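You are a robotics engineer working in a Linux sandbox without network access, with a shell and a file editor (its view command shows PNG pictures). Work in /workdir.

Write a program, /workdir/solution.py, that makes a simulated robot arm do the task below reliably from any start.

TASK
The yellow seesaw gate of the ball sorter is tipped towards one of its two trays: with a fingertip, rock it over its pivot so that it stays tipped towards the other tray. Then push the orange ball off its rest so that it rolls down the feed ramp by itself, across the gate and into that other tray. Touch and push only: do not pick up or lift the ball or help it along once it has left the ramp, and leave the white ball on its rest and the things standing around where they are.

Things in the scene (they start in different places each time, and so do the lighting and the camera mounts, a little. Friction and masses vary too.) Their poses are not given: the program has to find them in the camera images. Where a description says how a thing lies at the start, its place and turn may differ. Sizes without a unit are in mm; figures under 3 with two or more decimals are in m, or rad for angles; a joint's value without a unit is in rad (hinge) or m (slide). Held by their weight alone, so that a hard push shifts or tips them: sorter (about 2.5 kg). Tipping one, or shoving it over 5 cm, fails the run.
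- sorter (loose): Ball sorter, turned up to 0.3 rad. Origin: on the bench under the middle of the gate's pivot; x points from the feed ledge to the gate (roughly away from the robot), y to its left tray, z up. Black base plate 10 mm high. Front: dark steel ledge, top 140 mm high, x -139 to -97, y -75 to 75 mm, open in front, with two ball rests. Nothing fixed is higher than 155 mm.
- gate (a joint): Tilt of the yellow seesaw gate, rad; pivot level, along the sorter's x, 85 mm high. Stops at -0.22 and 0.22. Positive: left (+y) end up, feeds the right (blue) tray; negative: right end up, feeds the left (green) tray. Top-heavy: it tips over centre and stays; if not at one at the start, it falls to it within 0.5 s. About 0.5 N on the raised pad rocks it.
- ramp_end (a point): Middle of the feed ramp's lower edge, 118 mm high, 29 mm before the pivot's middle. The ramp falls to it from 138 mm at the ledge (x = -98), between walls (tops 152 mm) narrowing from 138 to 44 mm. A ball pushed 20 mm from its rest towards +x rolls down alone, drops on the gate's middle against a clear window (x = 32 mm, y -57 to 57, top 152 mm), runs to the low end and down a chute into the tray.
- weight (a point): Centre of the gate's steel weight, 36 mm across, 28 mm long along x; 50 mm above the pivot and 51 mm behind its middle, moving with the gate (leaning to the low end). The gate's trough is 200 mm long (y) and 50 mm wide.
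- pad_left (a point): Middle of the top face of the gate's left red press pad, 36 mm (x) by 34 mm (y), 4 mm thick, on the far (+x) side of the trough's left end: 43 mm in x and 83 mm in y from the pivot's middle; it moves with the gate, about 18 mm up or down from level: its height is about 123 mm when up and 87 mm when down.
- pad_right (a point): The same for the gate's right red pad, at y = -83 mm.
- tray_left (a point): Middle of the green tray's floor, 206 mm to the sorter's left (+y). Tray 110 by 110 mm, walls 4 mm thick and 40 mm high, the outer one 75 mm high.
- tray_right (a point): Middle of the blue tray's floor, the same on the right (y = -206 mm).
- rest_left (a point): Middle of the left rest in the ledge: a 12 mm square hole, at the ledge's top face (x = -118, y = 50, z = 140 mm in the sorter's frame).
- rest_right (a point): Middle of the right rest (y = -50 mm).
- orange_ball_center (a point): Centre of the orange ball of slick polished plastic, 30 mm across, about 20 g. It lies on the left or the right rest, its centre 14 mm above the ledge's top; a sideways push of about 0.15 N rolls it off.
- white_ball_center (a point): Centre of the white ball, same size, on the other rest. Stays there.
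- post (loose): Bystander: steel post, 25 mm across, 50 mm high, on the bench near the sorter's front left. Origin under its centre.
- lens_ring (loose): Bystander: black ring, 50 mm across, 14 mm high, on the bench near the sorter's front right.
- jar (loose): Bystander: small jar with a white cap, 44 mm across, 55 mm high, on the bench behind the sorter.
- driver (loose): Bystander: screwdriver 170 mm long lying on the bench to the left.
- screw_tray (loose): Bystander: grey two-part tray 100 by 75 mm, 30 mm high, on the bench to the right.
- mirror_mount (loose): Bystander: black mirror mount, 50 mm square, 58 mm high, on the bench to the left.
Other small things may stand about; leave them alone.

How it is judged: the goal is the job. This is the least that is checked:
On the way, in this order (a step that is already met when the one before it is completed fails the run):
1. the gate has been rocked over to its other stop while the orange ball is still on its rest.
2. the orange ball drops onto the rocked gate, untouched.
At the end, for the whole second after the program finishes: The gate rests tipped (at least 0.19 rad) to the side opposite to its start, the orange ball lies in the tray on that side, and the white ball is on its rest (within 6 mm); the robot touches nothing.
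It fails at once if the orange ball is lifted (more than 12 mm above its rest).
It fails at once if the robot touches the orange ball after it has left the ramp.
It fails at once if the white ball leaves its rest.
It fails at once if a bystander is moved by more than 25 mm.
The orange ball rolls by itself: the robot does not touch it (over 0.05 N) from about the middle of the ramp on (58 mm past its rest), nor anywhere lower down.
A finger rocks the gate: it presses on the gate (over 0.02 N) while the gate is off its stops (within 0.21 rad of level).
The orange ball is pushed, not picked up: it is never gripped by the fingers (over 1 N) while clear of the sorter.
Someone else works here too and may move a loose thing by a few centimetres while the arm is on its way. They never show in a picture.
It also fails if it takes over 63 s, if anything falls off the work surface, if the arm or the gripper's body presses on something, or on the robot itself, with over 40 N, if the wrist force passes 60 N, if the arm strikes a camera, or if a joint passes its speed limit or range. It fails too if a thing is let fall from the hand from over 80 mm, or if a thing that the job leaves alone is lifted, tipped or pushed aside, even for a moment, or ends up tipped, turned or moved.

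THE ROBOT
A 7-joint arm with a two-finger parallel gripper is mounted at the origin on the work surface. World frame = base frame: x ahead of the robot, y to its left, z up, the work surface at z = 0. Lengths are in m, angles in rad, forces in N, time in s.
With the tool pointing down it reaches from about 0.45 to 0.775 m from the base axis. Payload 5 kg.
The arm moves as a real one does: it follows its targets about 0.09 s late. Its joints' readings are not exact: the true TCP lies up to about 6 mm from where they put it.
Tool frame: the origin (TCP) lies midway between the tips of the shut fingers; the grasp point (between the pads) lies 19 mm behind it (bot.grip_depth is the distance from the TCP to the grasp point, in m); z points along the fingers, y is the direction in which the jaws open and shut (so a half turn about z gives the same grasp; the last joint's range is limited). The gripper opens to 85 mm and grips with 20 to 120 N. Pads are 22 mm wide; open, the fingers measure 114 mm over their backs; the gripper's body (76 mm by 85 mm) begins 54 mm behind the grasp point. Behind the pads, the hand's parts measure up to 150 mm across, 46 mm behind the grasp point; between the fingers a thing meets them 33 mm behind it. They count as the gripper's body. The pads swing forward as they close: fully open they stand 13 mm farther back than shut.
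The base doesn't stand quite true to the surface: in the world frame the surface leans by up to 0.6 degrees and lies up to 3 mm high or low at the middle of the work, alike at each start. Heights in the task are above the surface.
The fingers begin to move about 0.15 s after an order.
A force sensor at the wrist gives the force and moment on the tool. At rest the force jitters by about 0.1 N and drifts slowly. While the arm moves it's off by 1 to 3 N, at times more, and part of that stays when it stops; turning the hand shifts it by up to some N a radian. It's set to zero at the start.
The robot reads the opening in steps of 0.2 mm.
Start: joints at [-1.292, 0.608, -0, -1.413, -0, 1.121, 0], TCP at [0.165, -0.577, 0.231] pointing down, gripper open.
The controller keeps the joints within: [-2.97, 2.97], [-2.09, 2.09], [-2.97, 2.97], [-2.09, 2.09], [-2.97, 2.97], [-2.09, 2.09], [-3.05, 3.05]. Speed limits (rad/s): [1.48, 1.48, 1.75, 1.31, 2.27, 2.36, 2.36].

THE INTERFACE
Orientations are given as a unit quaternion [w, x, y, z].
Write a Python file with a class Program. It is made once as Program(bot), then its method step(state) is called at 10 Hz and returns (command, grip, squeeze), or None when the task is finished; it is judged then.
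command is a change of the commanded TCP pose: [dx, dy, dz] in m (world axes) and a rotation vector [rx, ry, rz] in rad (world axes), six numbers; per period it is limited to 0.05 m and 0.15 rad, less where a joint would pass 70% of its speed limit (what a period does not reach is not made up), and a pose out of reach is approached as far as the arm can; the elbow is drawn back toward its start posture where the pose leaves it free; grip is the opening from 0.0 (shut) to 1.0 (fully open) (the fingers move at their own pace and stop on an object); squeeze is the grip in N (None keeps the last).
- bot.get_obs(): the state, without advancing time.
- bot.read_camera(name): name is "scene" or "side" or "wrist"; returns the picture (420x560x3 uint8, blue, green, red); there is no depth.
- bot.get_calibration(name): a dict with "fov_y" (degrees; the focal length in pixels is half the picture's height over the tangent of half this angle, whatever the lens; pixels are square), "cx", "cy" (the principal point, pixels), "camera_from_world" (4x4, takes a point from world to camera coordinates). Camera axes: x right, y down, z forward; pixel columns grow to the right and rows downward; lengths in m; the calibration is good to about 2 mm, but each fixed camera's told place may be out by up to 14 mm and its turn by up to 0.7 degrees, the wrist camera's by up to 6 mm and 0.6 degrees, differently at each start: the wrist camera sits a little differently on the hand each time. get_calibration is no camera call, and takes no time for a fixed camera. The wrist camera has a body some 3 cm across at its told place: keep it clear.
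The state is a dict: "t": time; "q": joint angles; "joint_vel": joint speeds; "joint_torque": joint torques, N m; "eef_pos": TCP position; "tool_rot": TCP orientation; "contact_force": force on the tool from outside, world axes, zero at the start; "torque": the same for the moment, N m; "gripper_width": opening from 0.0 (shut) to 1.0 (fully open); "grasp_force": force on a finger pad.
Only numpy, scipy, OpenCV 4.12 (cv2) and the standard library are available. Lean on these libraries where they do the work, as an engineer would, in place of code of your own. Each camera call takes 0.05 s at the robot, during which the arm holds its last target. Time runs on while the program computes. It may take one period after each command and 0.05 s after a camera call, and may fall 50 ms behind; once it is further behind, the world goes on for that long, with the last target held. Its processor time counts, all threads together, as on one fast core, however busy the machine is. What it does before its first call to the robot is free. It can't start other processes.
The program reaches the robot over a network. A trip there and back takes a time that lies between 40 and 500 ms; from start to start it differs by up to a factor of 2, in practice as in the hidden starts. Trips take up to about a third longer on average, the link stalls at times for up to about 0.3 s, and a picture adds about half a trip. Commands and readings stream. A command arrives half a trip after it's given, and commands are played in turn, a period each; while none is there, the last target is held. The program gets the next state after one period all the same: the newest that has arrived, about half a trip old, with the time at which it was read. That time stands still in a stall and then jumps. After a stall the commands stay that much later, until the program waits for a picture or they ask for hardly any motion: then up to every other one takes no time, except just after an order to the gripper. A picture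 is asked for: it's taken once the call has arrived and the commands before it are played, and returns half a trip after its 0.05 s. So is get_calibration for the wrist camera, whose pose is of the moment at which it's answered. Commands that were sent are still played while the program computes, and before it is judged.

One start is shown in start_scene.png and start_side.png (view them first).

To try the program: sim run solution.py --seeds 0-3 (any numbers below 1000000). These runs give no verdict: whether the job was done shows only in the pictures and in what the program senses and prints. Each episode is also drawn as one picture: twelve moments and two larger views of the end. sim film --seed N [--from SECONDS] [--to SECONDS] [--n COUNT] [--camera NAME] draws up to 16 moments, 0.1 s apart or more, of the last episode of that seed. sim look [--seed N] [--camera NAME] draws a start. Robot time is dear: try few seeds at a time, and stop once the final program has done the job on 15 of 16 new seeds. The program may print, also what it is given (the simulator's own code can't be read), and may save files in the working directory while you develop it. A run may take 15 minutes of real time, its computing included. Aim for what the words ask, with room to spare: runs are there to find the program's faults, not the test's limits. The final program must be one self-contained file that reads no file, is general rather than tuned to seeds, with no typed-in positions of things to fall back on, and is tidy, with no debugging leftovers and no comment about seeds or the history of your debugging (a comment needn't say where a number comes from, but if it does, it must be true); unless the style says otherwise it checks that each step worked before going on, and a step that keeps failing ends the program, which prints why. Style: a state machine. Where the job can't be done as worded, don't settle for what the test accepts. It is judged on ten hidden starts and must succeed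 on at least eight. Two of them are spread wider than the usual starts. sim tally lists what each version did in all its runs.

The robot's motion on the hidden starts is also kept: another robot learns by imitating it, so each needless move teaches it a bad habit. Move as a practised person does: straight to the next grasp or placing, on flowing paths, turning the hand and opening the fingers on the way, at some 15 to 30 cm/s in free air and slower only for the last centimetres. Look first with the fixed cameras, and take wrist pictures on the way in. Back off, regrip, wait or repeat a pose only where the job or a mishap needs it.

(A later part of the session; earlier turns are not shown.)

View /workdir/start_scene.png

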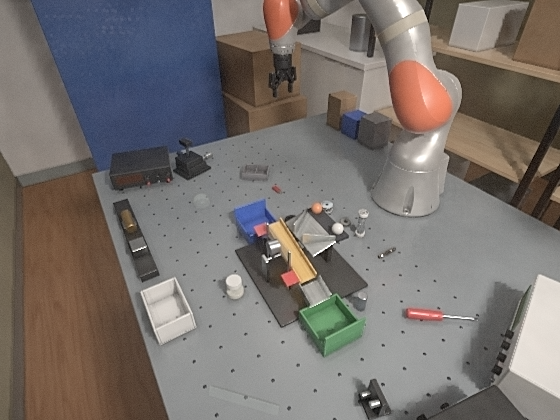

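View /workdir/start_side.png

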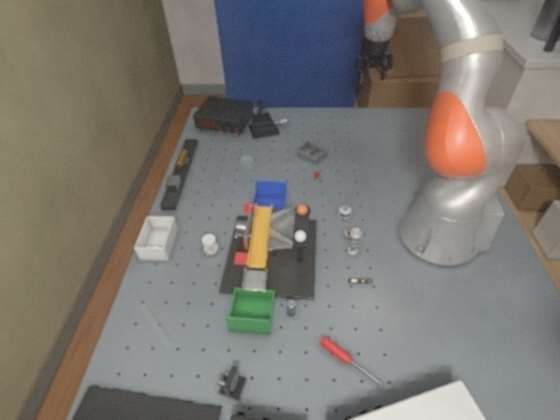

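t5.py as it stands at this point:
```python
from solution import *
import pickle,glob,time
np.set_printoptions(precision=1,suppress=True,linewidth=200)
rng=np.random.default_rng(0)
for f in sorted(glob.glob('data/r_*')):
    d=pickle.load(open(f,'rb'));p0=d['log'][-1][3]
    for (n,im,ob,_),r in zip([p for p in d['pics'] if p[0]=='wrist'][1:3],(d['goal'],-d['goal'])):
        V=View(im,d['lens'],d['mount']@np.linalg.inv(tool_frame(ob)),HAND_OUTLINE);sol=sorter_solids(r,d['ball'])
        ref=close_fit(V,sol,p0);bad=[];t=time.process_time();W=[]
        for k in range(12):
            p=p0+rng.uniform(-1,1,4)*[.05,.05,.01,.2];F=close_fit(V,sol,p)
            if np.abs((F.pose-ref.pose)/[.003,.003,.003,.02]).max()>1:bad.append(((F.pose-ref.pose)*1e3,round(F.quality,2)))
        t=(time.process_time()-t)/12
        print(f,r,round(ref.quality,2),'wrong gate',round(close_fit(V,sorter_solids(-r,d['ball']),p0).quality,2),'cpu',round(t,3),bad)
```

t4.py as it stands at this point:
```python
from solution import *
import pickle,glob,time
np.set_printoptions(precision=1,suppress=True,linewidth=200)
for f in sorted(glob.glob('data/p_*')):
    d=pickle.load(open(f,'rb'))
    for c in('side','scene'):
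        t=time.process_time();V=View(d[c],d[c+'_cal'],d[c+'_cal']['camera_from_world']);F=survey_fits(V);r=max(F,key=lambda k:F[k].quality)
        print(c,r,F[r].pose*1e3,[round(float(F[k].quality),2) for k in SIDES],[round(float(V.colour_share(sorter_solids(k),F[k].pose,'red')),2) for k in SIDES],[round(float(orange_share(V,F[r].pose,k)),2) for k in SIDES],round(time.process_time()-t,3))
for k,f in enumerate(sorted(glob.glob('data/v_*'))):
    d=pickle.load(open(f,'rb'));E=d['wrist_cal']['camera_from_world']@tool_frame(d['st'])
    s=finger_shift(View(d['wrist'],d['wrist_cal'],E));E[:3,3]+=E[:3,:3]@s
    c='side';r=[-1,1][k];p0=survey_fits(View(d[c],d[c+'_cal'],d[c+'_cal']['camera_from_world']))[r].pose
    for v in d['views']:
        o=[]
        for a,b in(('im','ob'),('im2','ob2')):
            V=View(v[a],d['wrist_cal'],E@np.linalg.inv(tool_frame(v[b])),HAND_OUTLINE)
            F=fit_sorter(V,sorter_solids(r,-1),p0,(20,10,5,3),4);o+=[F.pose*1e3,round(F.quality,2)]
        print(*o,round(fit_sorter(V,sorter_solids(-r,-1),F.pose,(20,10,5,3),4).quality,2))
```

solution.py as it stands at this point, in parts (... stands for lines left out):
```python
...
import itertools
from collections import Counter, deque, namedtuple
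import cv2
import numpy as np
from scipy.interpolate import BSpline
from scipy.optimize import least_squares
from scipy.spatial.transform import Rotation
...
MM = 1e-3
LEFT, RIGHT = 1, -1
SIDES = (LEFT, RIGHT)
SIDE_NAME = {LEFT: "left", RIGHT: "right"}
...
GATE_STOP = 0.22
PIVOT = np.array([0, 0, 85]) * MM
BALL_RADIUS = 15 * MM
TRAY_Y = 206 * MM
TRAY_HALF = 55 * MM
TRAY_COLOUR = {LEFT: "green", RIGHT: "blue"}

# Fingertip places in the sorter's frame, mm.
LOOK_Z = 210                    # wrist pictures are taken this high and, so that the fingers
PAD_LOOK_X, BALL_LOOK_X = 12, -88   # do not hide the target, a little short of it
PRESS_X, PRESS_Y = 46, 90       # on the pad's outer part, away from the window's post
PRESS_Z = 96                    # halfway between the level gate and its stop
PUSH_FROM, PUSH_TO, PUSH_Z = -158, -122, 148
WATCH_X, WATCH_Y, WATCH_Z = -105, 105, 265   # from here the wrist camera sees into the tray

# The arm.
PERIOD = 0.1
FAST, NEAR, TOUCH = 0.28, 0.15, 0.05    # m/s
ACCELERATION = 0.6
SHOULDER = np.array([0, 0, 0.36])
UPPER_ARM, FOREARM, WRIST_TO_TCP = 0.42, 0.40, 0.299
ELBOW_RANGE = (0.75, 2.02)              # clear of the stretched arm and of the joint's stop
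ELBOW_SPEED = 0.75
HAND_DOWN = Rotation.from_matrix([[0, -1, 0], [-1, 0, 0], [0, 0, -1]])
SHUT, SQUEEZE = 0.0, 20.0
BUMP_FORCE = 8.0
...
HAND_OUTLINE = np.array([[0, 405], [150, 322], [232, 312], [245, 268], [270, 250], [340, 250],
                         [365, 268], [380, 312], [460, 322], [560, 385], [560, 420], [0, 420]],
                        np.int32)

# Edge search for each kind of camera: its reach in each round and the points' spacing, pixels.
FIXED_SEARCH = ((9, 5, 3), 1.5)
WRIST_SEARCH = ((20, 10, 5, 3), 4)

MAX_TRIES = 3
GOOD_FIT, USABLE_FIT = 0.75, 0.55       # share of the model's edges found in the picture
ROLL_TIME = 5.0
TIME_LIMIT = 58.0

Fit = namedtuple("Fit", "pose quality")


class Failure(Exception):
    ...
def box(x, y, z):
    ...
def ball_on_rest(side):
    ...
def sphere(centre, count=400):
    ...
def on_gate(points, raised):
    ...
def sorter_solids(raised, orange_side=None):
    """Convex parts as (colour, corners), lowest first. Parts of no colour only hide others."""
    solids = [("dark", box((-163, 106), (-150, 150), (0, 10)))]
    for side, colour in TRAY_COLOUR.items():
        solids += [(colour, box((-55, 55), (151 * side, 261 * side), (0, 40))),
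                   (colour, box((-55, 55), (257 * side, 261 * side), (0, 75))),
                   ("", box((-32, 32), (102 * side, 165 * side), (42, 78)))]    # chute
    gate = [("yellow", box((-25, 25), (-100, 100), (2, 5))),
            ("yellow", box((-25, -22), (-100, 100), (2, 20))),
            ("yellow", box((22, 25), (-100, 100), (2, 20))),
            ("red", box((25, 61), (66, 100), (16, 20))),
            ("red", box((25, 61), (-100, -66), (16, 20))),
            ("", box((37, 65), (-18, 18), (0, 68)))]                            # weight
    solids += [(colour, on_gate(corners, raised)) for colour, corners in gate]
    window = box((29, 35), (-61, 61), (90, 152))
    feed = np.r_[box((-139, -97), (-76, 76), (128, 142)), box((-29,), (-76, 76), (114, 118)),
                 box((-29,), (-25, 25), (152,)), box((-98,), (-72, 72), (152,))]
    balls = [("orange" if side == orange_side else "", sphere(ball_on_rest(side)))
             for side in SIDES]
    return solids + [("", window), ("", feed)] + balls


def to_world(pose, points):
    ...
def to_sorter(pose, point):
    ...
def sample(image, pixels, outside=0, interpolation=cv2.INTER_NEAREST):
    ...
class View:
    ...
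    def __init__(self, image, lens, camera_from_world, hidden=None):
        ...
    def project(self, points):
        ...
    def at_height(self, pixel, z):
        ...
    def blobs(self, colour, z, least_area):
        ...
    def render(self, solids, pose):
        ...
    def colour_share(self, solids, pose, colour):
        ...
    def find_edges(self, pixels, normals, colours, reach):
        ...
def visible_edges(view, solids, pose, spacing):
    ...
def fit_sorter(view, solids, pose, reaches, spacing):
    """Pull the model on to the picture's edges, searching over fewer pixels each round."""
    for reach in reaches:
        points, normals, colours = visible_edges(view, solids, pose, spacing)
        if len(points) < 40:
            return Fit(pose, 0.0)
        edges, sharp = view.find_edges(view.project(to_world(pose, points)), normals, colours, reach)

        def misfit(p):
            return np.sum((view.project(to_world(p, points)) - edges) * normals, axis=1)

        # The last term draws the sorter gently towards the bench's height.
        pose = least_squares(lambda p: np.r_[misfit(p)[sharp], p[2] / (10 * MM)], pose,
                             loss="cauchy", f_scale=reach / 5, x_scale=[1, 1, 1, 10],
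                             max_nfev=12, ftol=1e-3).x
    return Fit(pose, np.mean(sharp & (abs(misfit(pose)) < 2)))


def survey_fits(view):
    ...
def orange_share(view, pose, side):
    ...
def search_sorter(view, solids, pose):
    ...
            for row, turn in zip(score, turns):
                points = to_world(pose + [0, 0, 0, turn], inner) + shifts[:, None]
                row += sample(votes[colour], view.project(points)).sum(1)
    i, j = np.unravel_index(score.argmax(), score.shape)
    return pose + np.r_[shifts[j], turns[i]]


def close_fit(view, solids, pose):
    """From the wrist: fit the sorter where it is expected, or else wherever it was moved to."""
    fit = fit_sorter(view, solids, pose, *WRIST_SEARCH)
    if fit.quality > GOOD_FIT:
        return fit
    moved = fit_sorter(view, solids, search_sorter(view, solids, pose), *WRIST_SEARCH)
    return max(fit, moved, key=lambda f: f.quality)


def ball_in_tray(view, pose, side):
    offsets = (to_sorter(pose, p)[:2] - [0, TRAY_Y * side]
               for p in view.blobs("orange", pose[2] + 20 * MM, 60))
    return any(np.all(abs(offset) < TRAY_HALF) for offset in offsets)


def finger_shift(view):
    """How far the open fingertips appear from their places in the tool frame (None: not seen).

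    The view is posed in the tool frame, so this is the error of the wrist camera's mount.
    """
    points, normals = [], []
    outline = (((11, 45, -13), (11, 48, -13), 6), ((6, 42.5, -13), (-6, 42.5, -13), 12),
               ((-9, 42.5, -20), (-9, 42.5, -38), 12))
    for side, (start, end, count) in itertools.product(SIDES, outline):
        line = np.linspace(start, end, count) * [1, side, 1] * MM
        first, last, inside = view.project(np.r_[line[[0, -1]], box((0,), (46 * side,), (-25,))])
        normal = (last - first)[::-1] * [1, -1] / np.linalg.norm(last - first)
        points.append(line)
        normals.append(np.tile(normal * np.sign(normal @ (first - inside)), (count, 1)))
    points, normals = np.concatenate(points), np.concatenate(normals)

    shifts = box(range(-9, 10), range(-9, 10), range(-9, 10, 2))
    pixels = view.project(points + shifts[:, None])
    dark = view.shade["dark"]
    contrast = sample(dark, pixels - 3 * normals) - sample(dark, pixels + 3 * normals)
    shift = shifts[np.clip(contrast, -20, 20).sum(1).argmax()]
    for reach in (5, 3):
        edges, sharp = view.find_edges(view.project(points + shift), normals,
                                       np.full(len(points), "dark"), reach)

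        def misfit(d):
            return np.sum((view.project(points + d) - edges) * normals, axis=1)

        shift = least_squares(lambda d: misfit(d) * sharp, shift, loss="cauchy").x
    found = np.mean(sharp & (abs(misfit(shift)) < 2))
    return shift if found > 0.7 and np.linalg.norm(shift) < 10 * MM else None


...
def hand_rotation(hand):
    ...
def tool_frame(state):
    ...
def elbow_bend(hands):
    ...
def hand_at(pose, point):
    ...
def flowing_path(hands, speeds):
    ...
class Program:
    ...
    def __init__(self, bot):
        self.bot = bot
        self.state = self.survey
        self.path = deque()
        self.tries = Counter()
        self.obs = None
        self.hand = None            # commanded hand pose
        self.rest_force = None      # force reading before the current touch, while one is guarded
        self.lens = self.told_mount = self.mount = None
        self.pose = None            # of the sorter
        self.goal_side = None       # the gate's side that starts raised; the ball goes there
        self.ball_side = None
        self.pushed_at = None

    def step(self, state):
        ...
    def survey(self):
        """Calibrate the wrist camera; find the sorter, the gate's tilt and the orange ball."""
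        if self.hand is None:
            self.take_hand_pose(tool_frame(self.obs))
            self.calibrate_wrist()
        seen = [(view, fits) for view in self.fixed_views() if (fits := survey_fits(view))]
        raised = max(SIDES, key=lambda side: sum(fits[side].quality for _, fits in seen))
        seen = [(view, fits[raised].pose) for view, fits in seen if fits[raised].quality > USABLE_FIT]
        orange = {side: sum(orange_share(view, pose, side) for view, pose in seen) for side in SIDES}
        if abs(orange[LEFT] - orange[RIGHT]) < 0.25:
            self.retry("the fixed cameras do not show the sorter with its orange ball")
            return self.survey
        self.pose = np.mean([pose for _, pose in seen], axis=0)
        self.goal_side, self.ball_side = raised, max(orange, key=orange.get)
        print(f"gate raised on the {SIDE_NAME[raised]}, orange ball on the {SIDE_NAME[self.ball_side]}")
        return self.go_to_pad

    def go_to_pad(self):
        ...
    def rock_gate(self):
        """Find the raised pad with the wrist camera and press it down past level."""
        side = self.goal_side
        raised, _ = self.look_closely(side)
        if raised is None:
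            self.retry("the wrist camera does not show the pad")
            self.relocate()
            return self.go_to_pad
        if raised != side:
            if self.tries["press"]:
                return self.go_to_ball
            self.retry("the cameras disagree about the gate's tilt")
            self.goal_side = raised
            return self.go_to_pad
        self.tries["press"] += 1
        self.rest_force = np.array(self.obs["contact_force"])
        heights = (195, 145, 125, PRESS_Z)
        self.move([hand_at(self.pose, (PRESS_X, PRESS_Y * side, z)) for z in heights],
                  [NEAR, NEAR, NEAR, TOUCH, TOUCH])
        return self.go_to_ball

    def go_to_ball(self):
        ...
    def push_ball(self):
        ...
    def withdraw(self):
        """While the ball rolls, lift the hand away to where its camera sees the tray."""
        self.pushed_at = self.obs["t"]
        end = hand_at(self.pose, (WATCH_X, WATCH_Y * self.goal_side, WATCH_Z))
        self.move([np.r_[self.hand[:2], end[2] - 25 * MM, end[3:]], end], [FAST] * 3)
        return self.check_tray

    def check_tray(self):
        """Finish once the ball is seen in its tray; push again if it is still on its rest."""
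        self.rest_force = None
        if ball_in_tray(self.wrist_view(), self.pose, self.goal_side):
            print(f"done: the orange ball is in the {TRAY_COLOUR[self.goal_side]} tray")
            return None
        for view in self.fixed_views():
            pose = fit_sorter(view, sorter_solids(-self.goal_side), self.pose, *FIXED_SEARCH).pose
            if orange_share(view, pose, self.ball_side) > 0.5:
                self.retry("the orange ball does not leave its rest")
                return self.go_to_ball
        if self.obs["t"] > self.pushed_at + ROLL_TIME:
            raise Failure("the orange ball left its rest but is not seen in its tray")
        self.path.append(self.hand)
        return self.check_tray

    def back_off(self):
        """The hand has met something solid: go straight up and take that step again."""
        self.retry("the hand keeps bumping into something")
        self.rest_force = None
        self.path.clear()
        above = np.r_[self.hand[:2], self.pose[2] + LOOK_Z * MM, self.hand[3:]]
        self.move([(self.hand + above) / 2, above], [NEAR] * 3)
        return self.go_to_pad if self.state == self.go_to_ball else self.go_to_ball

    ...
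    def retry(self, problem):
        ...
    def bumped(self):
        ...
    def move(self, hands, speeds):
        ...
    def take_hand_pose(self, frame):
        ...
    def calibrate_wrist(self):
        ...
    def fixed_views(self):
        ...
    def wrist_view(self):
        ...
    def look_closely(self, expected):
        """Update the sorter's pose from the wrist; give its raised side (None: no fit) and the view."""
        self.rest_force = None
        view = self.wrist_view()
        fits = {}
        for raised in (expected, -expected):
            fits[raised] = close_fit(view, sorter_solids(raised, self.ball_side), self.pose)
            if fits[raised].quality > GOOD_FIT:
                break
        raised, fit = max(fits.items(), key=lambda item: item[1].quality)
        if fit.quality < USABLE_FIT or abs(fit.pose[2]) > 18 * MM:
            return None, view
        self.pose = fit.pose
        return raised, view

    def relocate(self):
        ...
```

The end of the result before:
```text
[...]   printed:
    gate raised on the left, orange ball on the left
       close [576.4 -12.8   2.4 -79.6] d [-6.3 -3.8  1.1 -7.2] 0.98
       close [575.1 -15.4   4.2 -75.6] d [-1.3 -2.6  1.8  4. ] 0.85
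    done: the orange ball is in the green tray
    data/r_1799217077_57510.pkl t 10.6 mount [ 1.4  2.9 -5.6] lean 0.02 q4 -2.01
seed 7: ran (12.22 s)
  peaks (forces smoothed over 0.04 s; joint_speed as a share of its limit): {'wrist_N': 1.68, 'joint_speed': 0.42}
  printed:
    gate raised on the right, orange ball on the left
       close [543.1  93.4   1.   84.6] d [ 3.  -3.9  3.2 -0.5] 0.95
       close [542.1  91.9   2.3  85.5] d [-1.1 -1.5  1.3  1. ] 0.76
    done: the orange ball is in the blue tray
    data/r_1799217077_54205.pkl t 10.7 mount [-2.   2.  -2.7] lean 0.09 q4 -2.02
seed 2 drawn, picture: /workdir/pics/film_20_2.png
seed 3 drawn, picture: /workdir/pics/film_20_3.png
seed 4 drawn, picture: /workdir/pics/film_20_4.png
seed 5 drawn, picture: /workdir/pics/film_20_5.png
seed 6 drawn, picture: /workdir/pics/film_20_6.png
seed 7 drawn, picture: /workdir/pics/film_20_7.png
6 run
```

```bash
cd /workdir; python3 - <<'E'
s=open('solution.py').read()
i=s.index("def close_fit(");j=s.index("def ball_in_tray")
s=s[:i]+'''def close_fit(view, solids, pose):
    """From the wrist: fit the sorter where it is expected, or wherever it was moved to."""
    fits = [fit_sorter(view, solids, guess, *WRIST_SEARCH)
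            for guess in (pose, search_sorter(view, solids, pose))]
    return max(fits, key=lambda fit: fit.quality)


'''+s[j:]
open('solution.py','w').write(s)
E
cp old/* data/; python3 t5.py
cat > ov.py <<'E'
from solution import *
import pickle,sys
rows=[]
for f in sys.argv[1:]:
    d=pickle.load(open(f,'rb'));p0=d['log'][-1][3];I=[];W=[p for p in d['pics'] if p[0]=='wrist']
    for (n,im,ob,_),r in zip(W[1:3]+W[-1:],(d['goal'],-d['goal'],-d['goal'])):
        V=View(im,d['lens'],d['mount']@np.linalg.inv(tool_frame(ob)),HAND_OUTLINE);sol=sorter_solids(r,d['ball']);im=im.copy()
        if len(I)<2:
            p=close_fit(V,sol,p0).pose;P,N,C=visible_edges(V,sol,p,4);u=V.project(to_world(p,P));e,s=V.find_edges(u,N,C,3)
            for a,ok in zip(u,s&(abs(((u-e)*N).sum(1))<2)):cv2.circle(im,tuple(np.round(a).astype(int)),1,(0,255,0) if ok else (255,0,255),-1)
        I.append(im)
    rows.append(np.hstack(I))
cv2.imwrite('z.png',np.vstack(rows))
E
python3 ov.py data/r_*54205* data/r_*61235* data/r_*54859*
```

View /workdir/z.png

```text
data/r_1799216954_61548.pkl 1 0.93 wrong gate 0.54 cpu 0.049 []
data/r_1799216954_61548.pkl -1 0.81 wrong gate 0.41 cpu 0.046 []
data/r_1799216954_62408.pkl -1 0.91 wrong gate 0.48 cpu 0.044 []
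data/r_1799216954_62408.pkl 1 0.83 wrong gate 0.41 cpu 0.046 []
data/r_1799217065_61235.pkl 1 0.97 wrong gate 0.6 cpu 0.047 []
Traceback (most recent call last):
  File "/workdir/t5.py", line 11, in <module>
    p=p0+rng.uniform(-1,1,4)*[.05,.05,.01,.2];F=close_fit(V,sol,p)
                                                ~~~~~~~~~^^^^^^^^^
  File "/workdir/solution.py", line 291, in close_fit
    fits = [fit_sorter(view, solids, guess, *WRIST_SEARCH)
            ~~~~~~~~~~^^^^^^^^^^^^^^^^^^^^^^^^^^^^^^^^^^^^
  File "/workdir/solution.py", line 237, in fit_sorter
    points, normals, colours = visible_edges(view, solids, pose, spacing)
                               ~~~~~~~~~~~~~^^^^^^^^^^^^^^^^^^^^^^^^^^^^^
  File "/workdir/solution.py", line 226, in visible_edges
    seen = sample(labels, probes, len(solids))
  File "/workdir/solution.py", line 131, in sample
    return cv2.remap(image, pixels.astype(np.float32), None, interpolation, borderValue=outside)
           ~~~~~~~~~^^^^^^^^^^^^^^^^^^^^^^^^^^^^^^^^^^^^^^^^^^^^^^^^^^^^^^^^^^^^^^^^^^^^^^^^^^^^
cv2.error: OpenCV(4.12.0) /io/opencv/modules/imgproc/src/imgwarp.cpp:1713: error: (-215:Assertion failed) dst.cols < SHRT_MAX && dst.rows < SHRT_MAX && src.cols < SHRT_MAX && src.rows < SHRT_MAX in function 'remap'
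```

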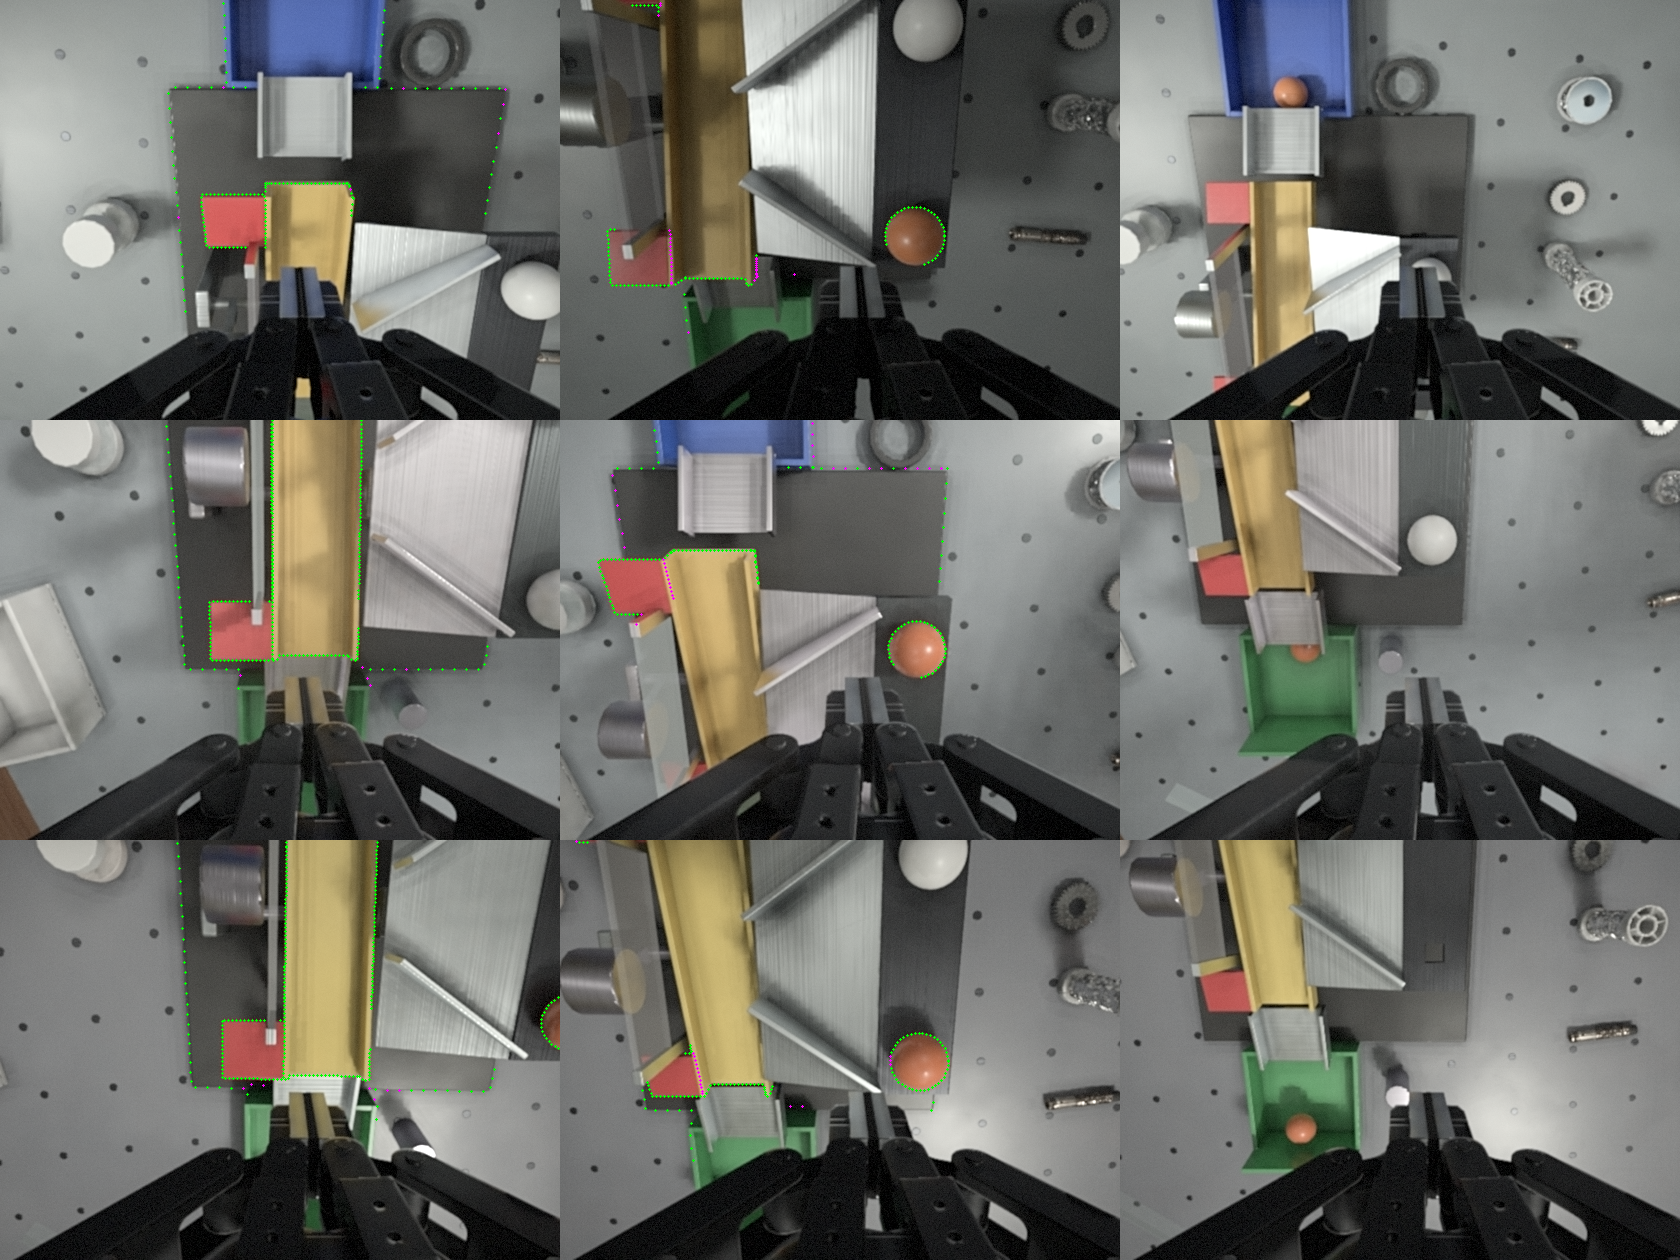

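```bash
cd /workdir; python3 - <<'E'
s=open('solution.py').read()
def rep(a,b):
    global s
    assert s.count(a)==1,a
    s=s.replace(a,b)
def between(a,b,new):
    global s
    i=s.index(a);j=s.index(b,i);s=s[:i]+new+s[j:]
rep('''    gate = [("yellow", box((-25, 25)''','''    # A pad's underside is drawn short, since the trough's wall hides its inner face.
    pad = np.r_[box((25, 61), (66, 100), (20,)), box((33, 61), (66, 100), (16,))]
    gate = [("yellow", box((-25, 25)''')
rep('''box((25, 61), (66, 100), (16, 20))),''','pad),')
rep('''box((25, 61), (-100, -66), (16, 20))),''','pad * [1, -1, 1]),')
rep('''    for reach in reaches:
        points''','''    leeway = np.array([0.06, 0.06, 0.04, 0.3])
    bounds = (pose - leeway, pose + leeway)
    for reach in reaches:
        points''')
rep('''                             loss="cauchy", f_scale=reach / 5, x_scale=[1, 1, 1, 10],
                             max_nfev=12, ftol=1e-3).x''','''                             bounds=bounds, loss="cauchy", f_scale=reach / 5,
                             x_scale=[1, 1, 1, 10], max_nfev=12, ftol=1e-3).x''')
rep("= 0.75, 0.55 ","= 0.8, 0.65  ")
between("def ball_in_tray","def finger_shift",'''def ball_in_tray(view, pose, side):
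    """Where the orange ball is in the tray on that side, or None."""
    for place in view.blobs("orange", pose[2] + 20 * MM, 60):
        if np.all(abs(to_sorter(pose, place)[:2] - [0, TRAY_Y * side]) < TRAY_HALF):
            return place
    return None


''')
between("    def check_tray(","    def back_off",'''    def check_tray(self):
        """Finish once the ball lies still in its tray; push again if it has not left its rest."""
        self.rest_force = None
        overdue = self.obs["t"] > self.pushed_at + ROLL_TIME
        before, self.ball_place = self.ball_place, ball_in_tray(self.wrist_view(), self.pose, self.goal_side)
        if self.ball_place is not None:
            if overdue or (before is not None and np.linalg.norm(self.ball_place - before) < 4 * MM):
                print(f"done: the orange ball is in the {TRAY_COLOUR[self.goal_side]} tray")
                return None
        elif self.ball_still_on_rest():
            self.retry("the orange ball does not leave its rest")
            return self.go_to_ball
        elif overdue:
            raise Failure("the orange ball left its rest but is not seen in its tray")
        self.path.append(self.hand)
        return self.check_tray

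''')
rep('''        before, self.ball_place = self.ball_place, ball_in_tray(self.wrist_view(), self.pose, self.goal_side)
''','''        before = self.ball_place
        self.ball_place = ball_in_tray(self.wrist_view(), self.pose, self.goal_side)
''')
rep("        self.pushed_at = None\n","        self.pushed_at = None\n        self.ball_place = None      # in its tray, as last seen\n")
s+='''
    def ball_still_on_rest(self):
        solids = sorter_solids(-self.goal_side)
        for view in self.fixed_views():
            pose = fit_sorter(view, solids, self.pose, *FIXED_SEARCH).pose
            if orange_share(view, pose, self.ball_side) > 0.5:
                return True
        return False
'''
open('solution.py','w').write(s)
E
python3 t5.py; python3 t4.py | head -16
# stress variant: survey off by 4 cm / 0.15 rad, strong lean, first press too shallow, first push too short
cat > stress.py <<'E'

ELBOW_RANGE=(1.35,1.68)
P2=Program
class Program(P2):
    def survey(s):
        r=super().survey(); s.pose=s.pose+([.03,-.03,0,.12] if s.goal_side==LEFT else [.025,-.035,0,-.12]); return r
    def rock_gate(s):
        global PRESS_Z
        PRESS_Z=96 if s.tries['press'] else 122
        return super().rock_gate()
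    def push_ball(s):
        global PUSH_TO
        PUSH_TO=-122 if s.pushed_at else -145
        return super().push_ball()
E
cat > touch.py <<'E'

P2=Program
class Program(P2):
    def push_ball(s):
        s.look_closely(-s.goal_side)
        s.move([hand_at(s.pose,(-118,0,z)) for z in (200,146)],[NEAR]*3); s.path.extend([s.path[-1]]*5); s.f0=None
        return s.feel
    def feel(s):
        f=s.obs['contact_force'][2]
        if s.f0 is None: s.f0=f
        if f-s.f0>1.5 or s.hand[2]-s.pose[2]<.133:
            print('ledge touched at model height',round((s.obs['eef_pos'][2]-s.pose[2])*1e3,1),'force',f-s.f0)
            s.move([s.hand+[0,0,.02,0,0],s.hand+[0,0,.04,0,0]],[NEAR]*3); return None
        s.path.extend([s.hand-[0,0,.0004,0,0]]*2); return s.feel
E
cat solution.py devtail.py touch.py > dev_t.py; sim run dev_t.py --seeds 4,6
cat solution.py devtail.py stress.py > dev_s.py; sim run dev_s.py --seeds 0-1
```

```text
data/r_1799216954_61548.pkl 1 0.92 wrong gate 0.59 cpu 0.051 []
data/r_1799216954_61548.pkl -1 0.88 wrong gate 0.39 cpu 0.047 []
data/r_1799216954_62408.pkl -1 0.89 wrong gate 0.46 cpu 0.046 []
data/r_1799216954_62408.pkl 1 0.91 wrong gate 0.41 cpu 0.047 []
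data/r_1799217065_61235.pkl 1 0.97 wrong gate 0.6 cpu 0.049 []
data/r_1799217065_61235.pkl -1 0.88 wrong gate 0.43 cpu 0.046 []
data/r_1799217065_61990.pkl 1 0.98 wrong gate 0.61 cpu 0.047 []
data/r_1799217065_61990.pkl -1 0.93 wrong gate 0.44 cpu 0.047 []
data/r_1799217065_63997.pkl 1 0.97 wrong gate 0.63 cpu 0.051 []
data/r_1799217065_63997.pkl -1 0.89 wrong gate 0.45 cpu 0.045 []
data/r_1799217066_54859.pkl 1 0.98 wrong gate 0.64 cpu 0.049 []
data/r_1799217066_54859.pkl -1 0.96 wrong gate 0.43 cpu 0.045 []
data/r_1799217077_54205.pkl -1 0.95 wrong gate 0.33 cpu 0.047 []
data/r_1799217077_54205.pkl 1 0.89 wrong gate 0.51 cpu 0.049 []
data/r_1799217077_57510.pkl 1 0.98 wrong gate 0.54 cpu 0.05 []
data/r_1799217077_57510.pkl -1 0.95 wrong gate 0.37 cpu 0.051 []
side 1 [614.8  -1.4  -6.2 265.5] [0.98, 0.6] [0.89, 0.08] [0.0, 0.89] 0.034
scene 1 [621.3   2.2 -13.3 273.2] [0.93, 0.54] [0.95, 0.12] [0.0, 0.84] 0.032
side 1 [ 645.   -68.4  -19.8 -258.3] [0.93, 0.51] [0.81, 0.07] [0.0, 0.9] 0.029
scene 1 [ 615.1  -64.4  -20.8 -243.4] [0.97, 0.53] [0.98, 0.01] [0.0, 0.98] 0.03
side -1 [ 623.8  -77.3  -20.3 -296. ] [0.65, 0.95] [0.13, 0.78] [0.0, 0.91] 0.031
scene -1 [ 614.   -77.2    1.5 -296.5] [0.75, 0.98] [0.12, 0.75] [0.0, 0.87] 0.03
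side 1 [643.8 -55.1   7.3  42.1] [0.99, 0.6] [0.89, 0.11] [0.0, 0.89] 0.028
scene 1 [644.  -55.1  -5.   52.6] [0.98, 0.55] [0.87, 0.09] [0.0, 0.9] 0.027
side 1 [ 617.8  -41.   -18.1 -250. ] [0.98, 0.52] [0.84, 0.08] [0.0, 0.76] 0.029
scene 1 [ 610.   -33.5    6.4 -248.2] [0.99, 0.53] [0.98, 0.01] [0.0, 0.69] 0.029
side 1 [ 555.5   -7.7  -11.8 -129.6] [0.99, 0.6] [0.9, 0.1] [0.98, 0.0] 0.028
scene 1 [ 556.4   -7.1    3.1 -120.7] [0.96, 0.51] [0.85, 0.06] [0.97, 0.0] 0.028
side 1 [578.2  -4.8   3.1 -83.4] [0.96, 0.57] [0.98, 0.05] [1.0, 0.0] 0.026
scene 1 [586.7 -13.3  -0.6 -63.8] [0.95, 0.52] [0.92, 0.07] [0.86, 0.0] 0.03
side -1 [547.8  98.   -1.2  90.1] [0.76, 0.97] [0.46, 0.91] [1.0, 0.0] 0.032
scene -1 [532.   97.7  -1.9  79.7] [0.57, 0.97] [0.21, 0.92] [0.92, 0.0] 0.03
seed 4: ran (14.14 s, 0.05 s of it while the program computed)
  peaks (forces smoothed over 0.04 s; joint_speed as a share of its limit): {'wrist_N': 12.21, 'joint_speed': 0.55}
  printed:
    gate raised on the left, orange ball on the right
       close [ 614.7  -34.7    4.3 -248.6] d [0.8 1.8 9.5 0. ] 0.98
       close [ 612.4  -34.4    2.3 -247.6] d [-2.3  0.3 -2.   1. ] 0.89
    ledge touched at model height 141.1 force 10.7674335797161
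    data/r_1799217159_61237.pkl t 12.8 mount [-0.3 -0.8  3. ] lean 0.0 q4 -1.82
seed 6: ran (15.22 s, 0.06 s of it while the program computed)
  peaks (forces smoothed over 0.04 s; joint_speed as a share of its limit): {'wrist_N': 20.88, 'joint_speed': 0.54}
  printed:
    gate raised on the left, orange ball on the left
       close [576.4 -12.8   2.3 -79.5] d [-6.3 -3.7  1.1 -7.4] 0.98
       close [575.1 -15.3   3.9 -75.7] d [-1.3 -2.5  1.6  3.8] 0.95
    ledge touched at model height 138.8 force 15.18465113514132
    data/r_1799217159_57508.pkl t 13.8 mount [ 1.4  2.9 -5.6] lean 0.0 q4 -1.94
seed 4 drawn, picture: /workdir/pics/film_22_4.png
seed 6 drawn, picture: /workdir/pics/film_22_6.png
2 run
seed 0: ran (19.82 s, 0.31 s of it while the program computed)
  peaks (forces smoothed over 0.04 s; joint_speed as a share of its limit): {'wrist_N': 1.66, 'joint_speed': 0.48}
  printed:
    gate raised on the right, orange ball on the right
       close [ 625.9  -72.2    2.4 -285.1] d [-18.2  39.5  11.5 131.4] 0.85
       close [ 623.9  -67.6   23.7 -186.2] d [-2.   4.6 21.2 98.9] 0.44
       close [ 623.8  -72.9    2.7 -286.6] d [-2.1 -0.6  0.3 -1.5] 0.9
    trying again: the gate does not stay rocked over
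       close [ 626.1  -74.1    2.1 -283.8] d [ 2.3 -1.2 -0.7  2.8] 0.92
       close [ 624.   -73.2    3.5 -287.6] d [-2.1  0.9  1.4 -3.9] 0.94
    trying again: the orange ball does not leave its rest
       close [ 625.8  -72.9    3.9 -287.6] d [1.9 0.3 0.4 0.1] 0.9
    done: the orange ball is in the blue tray
    data/r_1799217181_62583.pkl t 18.4 mount [ 1.4  5.1 -1.9] lean 0.26 q4 -1.72
seed 1: ran (22.18 s, 0.33 s of it while the program computed)
  peaks (forces smoothed over 0.04 s; joint_speed as a share of its limit): {'wrist_N': 1.68, 'joint_speed': 0.34}
  printed:
    gate raised on the left, orange ball on the right
       close [617.1   4.1   3.7 267.4] d [ -31.2   33.6   13.4 -121.6] 0.9
       close [620.8  -3.8   7.1 222.2] d [  3.6  -8.    3.4 -45.2] 0.36
       close [615.9   2.    3.8 268.9] d [-1.3 -2.1  0.1  1.5] 0.82
    trying again: the gate does not stay rocked over
       close [617.1   3.8   4.2 268.1] d [ 1.2  1.7  0.5 -0.8] 0.9
       close [615.5   2.1   2.9 268.7] d [-1.6 -1.7 -1.3  0.6] 0.89
    trying again: the orange ball does not leave its rest
       close [616.7   2.1   3.  268.2] d [ 1.2  0.1  0.1 -0.5] 0.9
    done: the orange ball is in the green tray
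    data/r_1799217183_61668.pkl t 20.7 mount [-4.4  4.  -1.6] lean 0.21 q4 -1.72
seed 0 drawn, picture: /workdir/pics/film_24_0.png
seed 1 drawn, picture: /workdir/pics/film_24_1.png
2 run
```

```bash
cd /workdir; python3 - <<'E'
s=open('solution.py').read()
def rep(a,b):
    global s
    assert s.count(a)==1,a
    s=s.replace(a,b)
rep('''        self.pose = fit.pose
        return raised, view''','''        shift = np.linalg.norm(fit.pose[:2] - self.pose[:2])
        if shift > 15 * MM:
            print(f"the sorter is {shift / MM:.0f} mm from where it was last seen")
        self.pose = fit.pose
        return raised, view''')
rep('''"""Update the sorter's pose from the wrist; give its raised side (None: no fit) and the view."""''','''"""Refit the sorter from the wrist; give its raised side (None: no fit) and the view."""''')
rep('''LOOK_Z = 210                    # wrist pictures are taken this high and, so that the fingers
PAD_LOOK_X, BALL_LOOK_X = 12, -88   # do not hide the target, a little short of it
PRESS_X, PRESS_Y = 46, 90       # on the pad's outer part, away from the window's post
PRESS_Z = 96                    # halfway between the level gate and its stop
PUSH_FROM, PUSH_TO, PUSH_Z = -158, -122, 148
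WATCH_X, WATCH_Y, WATCH_Z = -105, 105, 265   # from here the wrist camera sees into the tray
''','''PAD_LOOK_X, BALL_LOOK_X, LOOK_Z = 12, -88, 210  # short of the target, which the fingers would hide
PRESS_X, PRESS_Y = 46, 90                       # the pad's outer part, away from the window
PRESS_Z = 96                                    # halfway between the level gate and its stop
PUSH_FROM, PUSH_TO, PUSH_Z = -158, -122, 148    # through the rest, 8 mm above the ledge
WATCH_X, WATCH_Y, WATCH_Z = -105, 105, 265      # from here the wrist camera sees into the tray
''')
rep('''        edges, sharp = view.find_edges(view.project(to_world(pose, points)), normals, colours, reach)
''','''        pixels = view.project(to_world(pose, points))
        edges, sharp = view.find_edges(pixels, normals, colours, reach)
''')
rep('''        seen = [(view, fits[raised].pose) for view, fits in seen if fits[raised].quality > USABLE_FIT]
        orange = {side: sum(orange_share(view, pose, side) for view, pose in seen) for side in SIDES}
''','''        seen = [(view, fits[raised].pose) for view, fits in seen
                if fits[raised].quality > USABLE_FIT]
        orange = {side: sum(orange_share(view, pose, side) for view, pose in seen)
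                  for side in SIDES}
''')
rep('''        print(f"gate raised on the {SIDE_NAME[raised]}, orange ball on the {SIDE_NAME[self.ball_side]}")
''','''        print(f"gate raised on the {SIDE_NAME[raised]}, "
              f"orange ball on the {SIDE_NAME[self.ball_side]}")
''')
rep('''            if overdue or (before is not None and np.linalg.norm(self.ball_place - before) < 4 * MM):
''','''            still = before is not None and np.linalg.norm(self.ball_place - before) < 4 * MM
            if still or overdue:
''')
rep('self.tries["press"] += 1','self.pressed = True')
rep('if self.tries["press"]:','if self.pressed:')
rep("        self.pushed_at = None\n","        self.pressed = False\n        self.pushed_at = None\n")
open('solution.py','w').write(s)
E
awk 'length>100' solution.py; python3 -m pyflakes solution.py 2>&1 | head; sed -n '/state machine/,$p' solution.py; sim run solution.py --seeds 100-107
```

```text
# ---------------------------------------------------------------- state machine

class Program:
    """Each state looks, queues a motion and names the state to enter once that has been played."""

    def __init__(self, bot):
        self.bot = bot
        self.state = self.survey
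        self.path = deque()
        self.tries = Counter()
        self.obs = None
        self.hand = None            # commanded hand pose
        self.rest_force = None      # force reading before the current touch, while one is guarded
        self.lens = self.told_mount = self.mount = None
        self.pose = None            # of the sorter
        self.goal_side = None       # the gate's side that starts raised; the ball goes there
        self.ball_side = None
        self.pressed = False
        self.pushed_at = None
        self.ball_place = None      # in its tray, as last seen

    def step(self, state):
        self.obs = state
        try:
            if state["t"] > TIME_LIMIT:
                raise Failure("out of time")
            if self.bumped():
                self.state = self.back_off()
            while not self.path:
                if self.state is None:
                    return None
                self.state = self.state()
        except Failure as reason:
            print(f"stopped: {reason}")
            return None
        target = self.path.popleft()
        turn = (hand_rotation(target) * hand_rotation(self.hand).inv()).as_rotvec()
        command = np.r_[target[:3] - self.hand[:3], turn]
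        self.hand = target
        return command, SHUT, SQUEEZE

    # States

    def survey(self):
        """Calibrate the wrist camera; find the sorter, the gate's tilt and the orange ball."""
        if self.hand is None:
            self.take_hand_pose(tool_frame(self.obs))
            self.calibrate_wrist()
        seen = [(view, fits) for view in self.fixed_views() if (fits := survey_fits(view))]
        raised = max(SIDES, key=lambda side: sum(fits[side].quality for _, fits in seen))
        seen = [(view, fits[raised].pose) for view, fits in seen
                if fits[raised].quality > USABLE_FIT]
        orange = {side: sum(orange_share(view, pose, side) for view, pose in seen)
                  for side in SIDES}
        if abs(orange[LEFT] - orange[RIGHT]) < 0.25:
            self.retry("the fixed cameras do not show the sorter with its orange ball")
            return self.survey
        self.pose = np.mean([pose for _, pose in seen], axis=0)
        self.goal_side, self.ball_side = raised, max(orange, key=orange.get)
        print(f"gate raised on the {SIDE_NAME[raised]}, "
              f"orange ball on the {SIDE_NAME[self.ball_side]}")
        return self.go_to_pad

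    def go_to_pad(self):
        """Swing round the base, shutting the fingers, to just short of the raised pad."""
        end = hand_at(self.pose, (PAD_LOOK_X, 83 * self.goal_side, LOOK_Z))
        middle = (self.hand + end) / 2
        radius = (np.linalg.norm(self.hand[:2]) + np.linalg.norm(end[:2])) / 2
        middle[:2] *= radius / np.linalg.norm(middle[:2])
        middle[2] += 0.06 * np.linalg.norm(end[:2] - self.hand[:2])
        self.move([middle, end], [FAST] * 3)
        return self.rock_gate

    def rock_gate(self):
        """Find the raised pad with the wrist camera and press it down past level."""
        side = self.goal_side
        raised, _ = self.look_closely(side)
        if raised is None:
            self.retry("the wrist camera does not show the pad")
            self.relocate()
            return self.go_to_pad
        if raised != side:
            if self.pressed:
                return self.go_to_ball
            self.retry("the cameras disagree about the gate's tilt")
            self.goal_side = raised
            return self.go_to_pad
        self.pressed = True
        self.rest_force = np.array(self.obs["contact_force"])
        heights = (195, 145, 125, PRESS_Z)
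        self.move([hand_at(self.pose, (PRESS_X, PRESS_Y * side, z)) for z in heights],
                  [NEAR, NEAR, NEAR, TOUCH, TOUCH])
        return self.go_to_ball

    def go_to_ball(self):
        """Rise clear of the window and cross to just short of the orange ball."""
        end = hand_at(self.pose, (BALL_LOOK_X, 50 * self.ball_side, LOOK_Z))
        above = np.r_[self.hand[:2], end[2], self.hand[3:]]
        self.move([self.hand + (above - self.hand) / 4, above, end], [FAST] * 4)
        return self.push_ball

    def push_ball(self):
        """Check that the gate has stayed over, then come down behind the ball and push it off."""
        raised, view = self.look_closely(-self.goal_side)
        if raised is None:
            self.retry("the wrist camera does not show the ball's rest")
            self.relocate()
            return self.go_to_ball
        if orange_share(view, self.pose, self.ball_side) < 0.5:
            raise Failure("the orange ball is not on its rest")
        if raised == self.goal_side:
            self.retry("the gate does not stay rocked over")
            return self.go_to_pad
        self.rest_force = np.array(self.obs["contact_force"])
        corners = ((PUSH_FROM, LOOK_Z - 8), (PUSH_FROM, PUSH_Z), (PUSH_FROM + 12, PUSH_Z),
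                   (PUSH_TO, PUSH_Z))
        hands = np.array([hand_at(self.pose, (x, 50 * self.ball_side, z)) for x, z in corners])
        hands[1:, 4] = hands[1, 4]
        self.move(hands, [NEAR, NEAR, NEAR, TOUCH, TOUCH])
        return self.withdraw

    def withdraw(self):
        """While the ball rolls, lift the hand away to where its camera sees the tray."""
        self.pushed_at = self.obs["t"]
        end = hand_at(self.pose, (WATCH_X, WATCH_Y * self.goal_side, WATCH_Z))
        self.move([np.r_[self.hand[:2], end[2] - 25 * MM, end[3:]], end], [FAST] * 3)
        return self.check_tray

    def check_tray(self):
        """Finish once the ball lies still in its tray; push again if it has not left its rest."""
        self.rest_force = None
        overdue = self.obs["t"] > self.pushed_at + ROLL_TIME
        before = self.ball_place
        self.ball_place = ball_in_tray(self.wrist_view(), self.pose, self.goal_side)
        if self.ball_place is not None:
            still = before is not None and np.linalg.norm(self.ball_place - before) < 4 * MM
            if still or overdue:
                print(f"done: the orange ball is in the {TRAY_COLOUR[self.goal_side]} tray")
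                return None
        elif self.ball_still_on_rest():
            self.retry("the orange ball does not leave its rest")
            return self.go_to_ball
        elif overdue:
            raise Failure("the orange ball left its rest but is not seen in its tray")
        self.path.append(self.hand)
        return self.check_tray

    def back_off(self):
        """The hand has met something solid: go straight up and take that step again."""
        self.retry("the hand keeps bumping into something")
        self.rest_force = None
        self.path.clear()
        above = np.r_[self.hand[:2], self.pose[2] + LOOK_Z * MM, self.hand[3:]]
        self.move([(self.hand + above) / 2, above], [NEAR] * 3)
        return self.go_to_pad if self.state == self.go_to_ball else self.go_to_ball

    # Helpers

    def retry(self, problem):
        self.tries[problem] += 1
        if self.tries[problem] >= MAX_TRIES:
            raise Failure(problem)
        print(f"trying again: {problem}")

    def bumped(self):
        return (self.rest_force is not None
                and np.linalg.norm(self.obs["contact_force"] - self.rest_force) > BUMP_FORCE)

    def move(self, hands, speeds):
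        self.path.extend(flowing_path(np.vstack([self.hand, *hands]), speeds))

    def take_hand_pose(self, frame):
        yaw, lean, _ = (Rotation.from_matrix(frame[:3, :3]) * HAND_DOWN.inv()).as_euler("ZYX")
        self.hand = np.r_[frame[:3, 3], yaw, lean]

    def calibrate_wrist(self):
        """Correct the wrist camera's told mount by where it sees the open fingertips."""
        self.lens = self.bot.get_calibration("wrist")
        self.told_mount = self.lens["camera_from_world"] @ tool_frame(self.obs)
        self.mount = self.told_mount.copy()
        shift = finger_shift(View(self.bot.read_camera("wrist"), self.lens, self.told_mount))
        if shift is None:
            print("fingertips not found: using the wrist camera's mount as told")
        else:
            self.mount[:3, 3] += self.mount[:3, :3] @ shift

    def fixed_views(self):
        for name in ("side", "scene"):
            lens = self.bot.get_calibration(name)
            yield View(self.bot.read_camera(name), lens, lens["camera_from_world"])

    def wrist_view(self):
        image = self.bot.read_camera("wrist")
        frame = tool_frame(self.bot.get_obs())
        if np.linalg.norm(frame[:3, 3] - self.hand[:3]) > 3 * MM:
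            # The reading is stale or the arm fell short of its target: ask where it really is.
            camera = self.bot.get_calibration("wrist")["camera_from_world"]
            frame = np.linalg.inv(camera) @ self.told_mount
            self.take_hand_pose(frame)
        return View(image, self.lens, self.mount @ np.linalg.inv(frame), HAND_OUTLINE)

    def look_closely(self, expected):
        """Refit the sorter from the wrist; give its raised side (None: no fit) and the view."""
        self.rest_force = None
        view = self.wrist_view()
        fits = {}
        for raised in (expected, -expected):
            fits[raised] = close_fit(view, sorter_solids(raised, self.ball_side), self.pose)
            if fits[raised].quality > GOOD_FIT:
                break
        raised, fit = max(fits.items(), key=lambda item: item[1].quality)
        if fit.quality < USABLE_FIT or abs(fit.pose[2]) > 18 * MM:
            return None, view
        shift = np.linalg.norm(fit.pose[:2] - self.pose[:2])
        if shift > 15 * MM:
            print(f"the sorter is {shift / MM:.0f} mm from where it was last seen")
        self.pose = fit.pose
        return raised, view

    def relocate(self):
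        """Find a lost sorter again with the fixed cameras."""
        fits = [fit for view in self.fixed_views() for fit in (survey_fits(view) or {}).values()]
        best = max(fits, key=lambda fit: fit.quality, default=None)
        if best and best.quality > USABLE_FIT:
            self.pose = np.r_[best.pose[:2], 0, best.pose[3]]

    def ball_still_on_rest(self):
        solids = sorter_solids(-self.goal_side)
        for view in self.fixed_views():
            pose = fit_sorter(view, solids, self.pose, *FIXED_SEARCH).pose
            if orange_share(view, pose, self.ball_side) > 0.5:
                return True
        return False
seed 100: ran (12.34 s, 0.11 s of it while the program computed)
  peaks (forces smoothed over 0.04 s; joint_speed as a share of its limit): {'wrist_N': 1.48, 'joint_speed': 0.54}
  printed:
    gate raised on the left, orange ball on the left
    done: the orange ball is in the green tray
seed 101: ran (11.82 s, 0.05 s of it while the program computed)
  peaks (forces smoothed over 0.04 s; joint_speed as a share of its limit): {'wrist_N': 2.61, 'joint_speed': 0.56}
  printed:
    gate raised on the right, orange ball on the right
    done: the orange ball is in the blue tray
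seed 102: ran (12.67 s, 0.1 s of it while the program computed)
  peaks (forces smoothed over 0.04 s; joint_speed as a share of its limit): {'wrist_N': 1.69, 'joint_speed': 0.54}
  printed:
    gate raised on the left, orange ball on the right
    done: the orange ball is in the green tray
seed 103: ran (11.85 s, 0.11 s of it while the program computed)
  peaks (forces smoothed over 0.04 s; joint_speed as a share of its limit): {'wrist_N': 1.67, 'joint_speed': 0.47}
  printed:
    gate raised on the left, orange ball on the left
    done: the orange ball is in the green tray
seed 104: ran (13.22 s, 0.05 s of it while the program computed)
  peaks (forces smoothed over 0.04 s; joint_speed as a share of its limit): {'wrist_N': 1.54, 'joint_speed': 0.54}
  printed:
    gate raised on the left, orange ball on the left
    done: the orange ball is in the green tray
seed 105: ran (12.93 s, 0.1 s of it while the program computed)
  peaks (forces smoothed over 0.04 s; joint_speed as a share of its limit): {'wrist_N': 3.57, 'joint_speed': 0.32}
  printed:
    gate raised on the left, orange ball on the right
    done: the orange ball is in the green tray
seed 106: ran (12.4 s, 0.11 s of it while the program computed)
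  peaks (forces smoothed over 0.04 s; joint_speed as a share of its limit): {'wrist_N': 4.3, 'joint_speed': 0.33}
  printed:
    gate raised on the left, orange ball on the right
    done: the orange ball is in the green tray
seed 107: ran (12.74 s, 0.1 s of it while the program computed)
  peaks (forces smoothed over 0.04 s; joint_speed as a share of its limit): {'wrist_N': 1.7, 'joint_speed': 0.57}
  printed:
    gate raised on the left, orange ball on the right
    done: the orange ball is in the green tray
seed 100 drawn, picture: /workdir/pics/film_32_100.png
seed 101 drawn, picture: /workdir/pics/film_32_101.png
seed 102 drawn, picture: /workdir/pics/film_32_102.png
seed 103 drawn, picture: /workdir/pics/film_32_103.png
seed 104 drawn, picture: /workdir/pics/film_32_104.png
seed 105 drawn, picture: /workdir/pics/film_32_105.png
seed 106 drawn, picture: /workdir/pics/film_32_106.png
seed 107 drawn, picture: /workdir/pics/film_32_107.png
8 run
```

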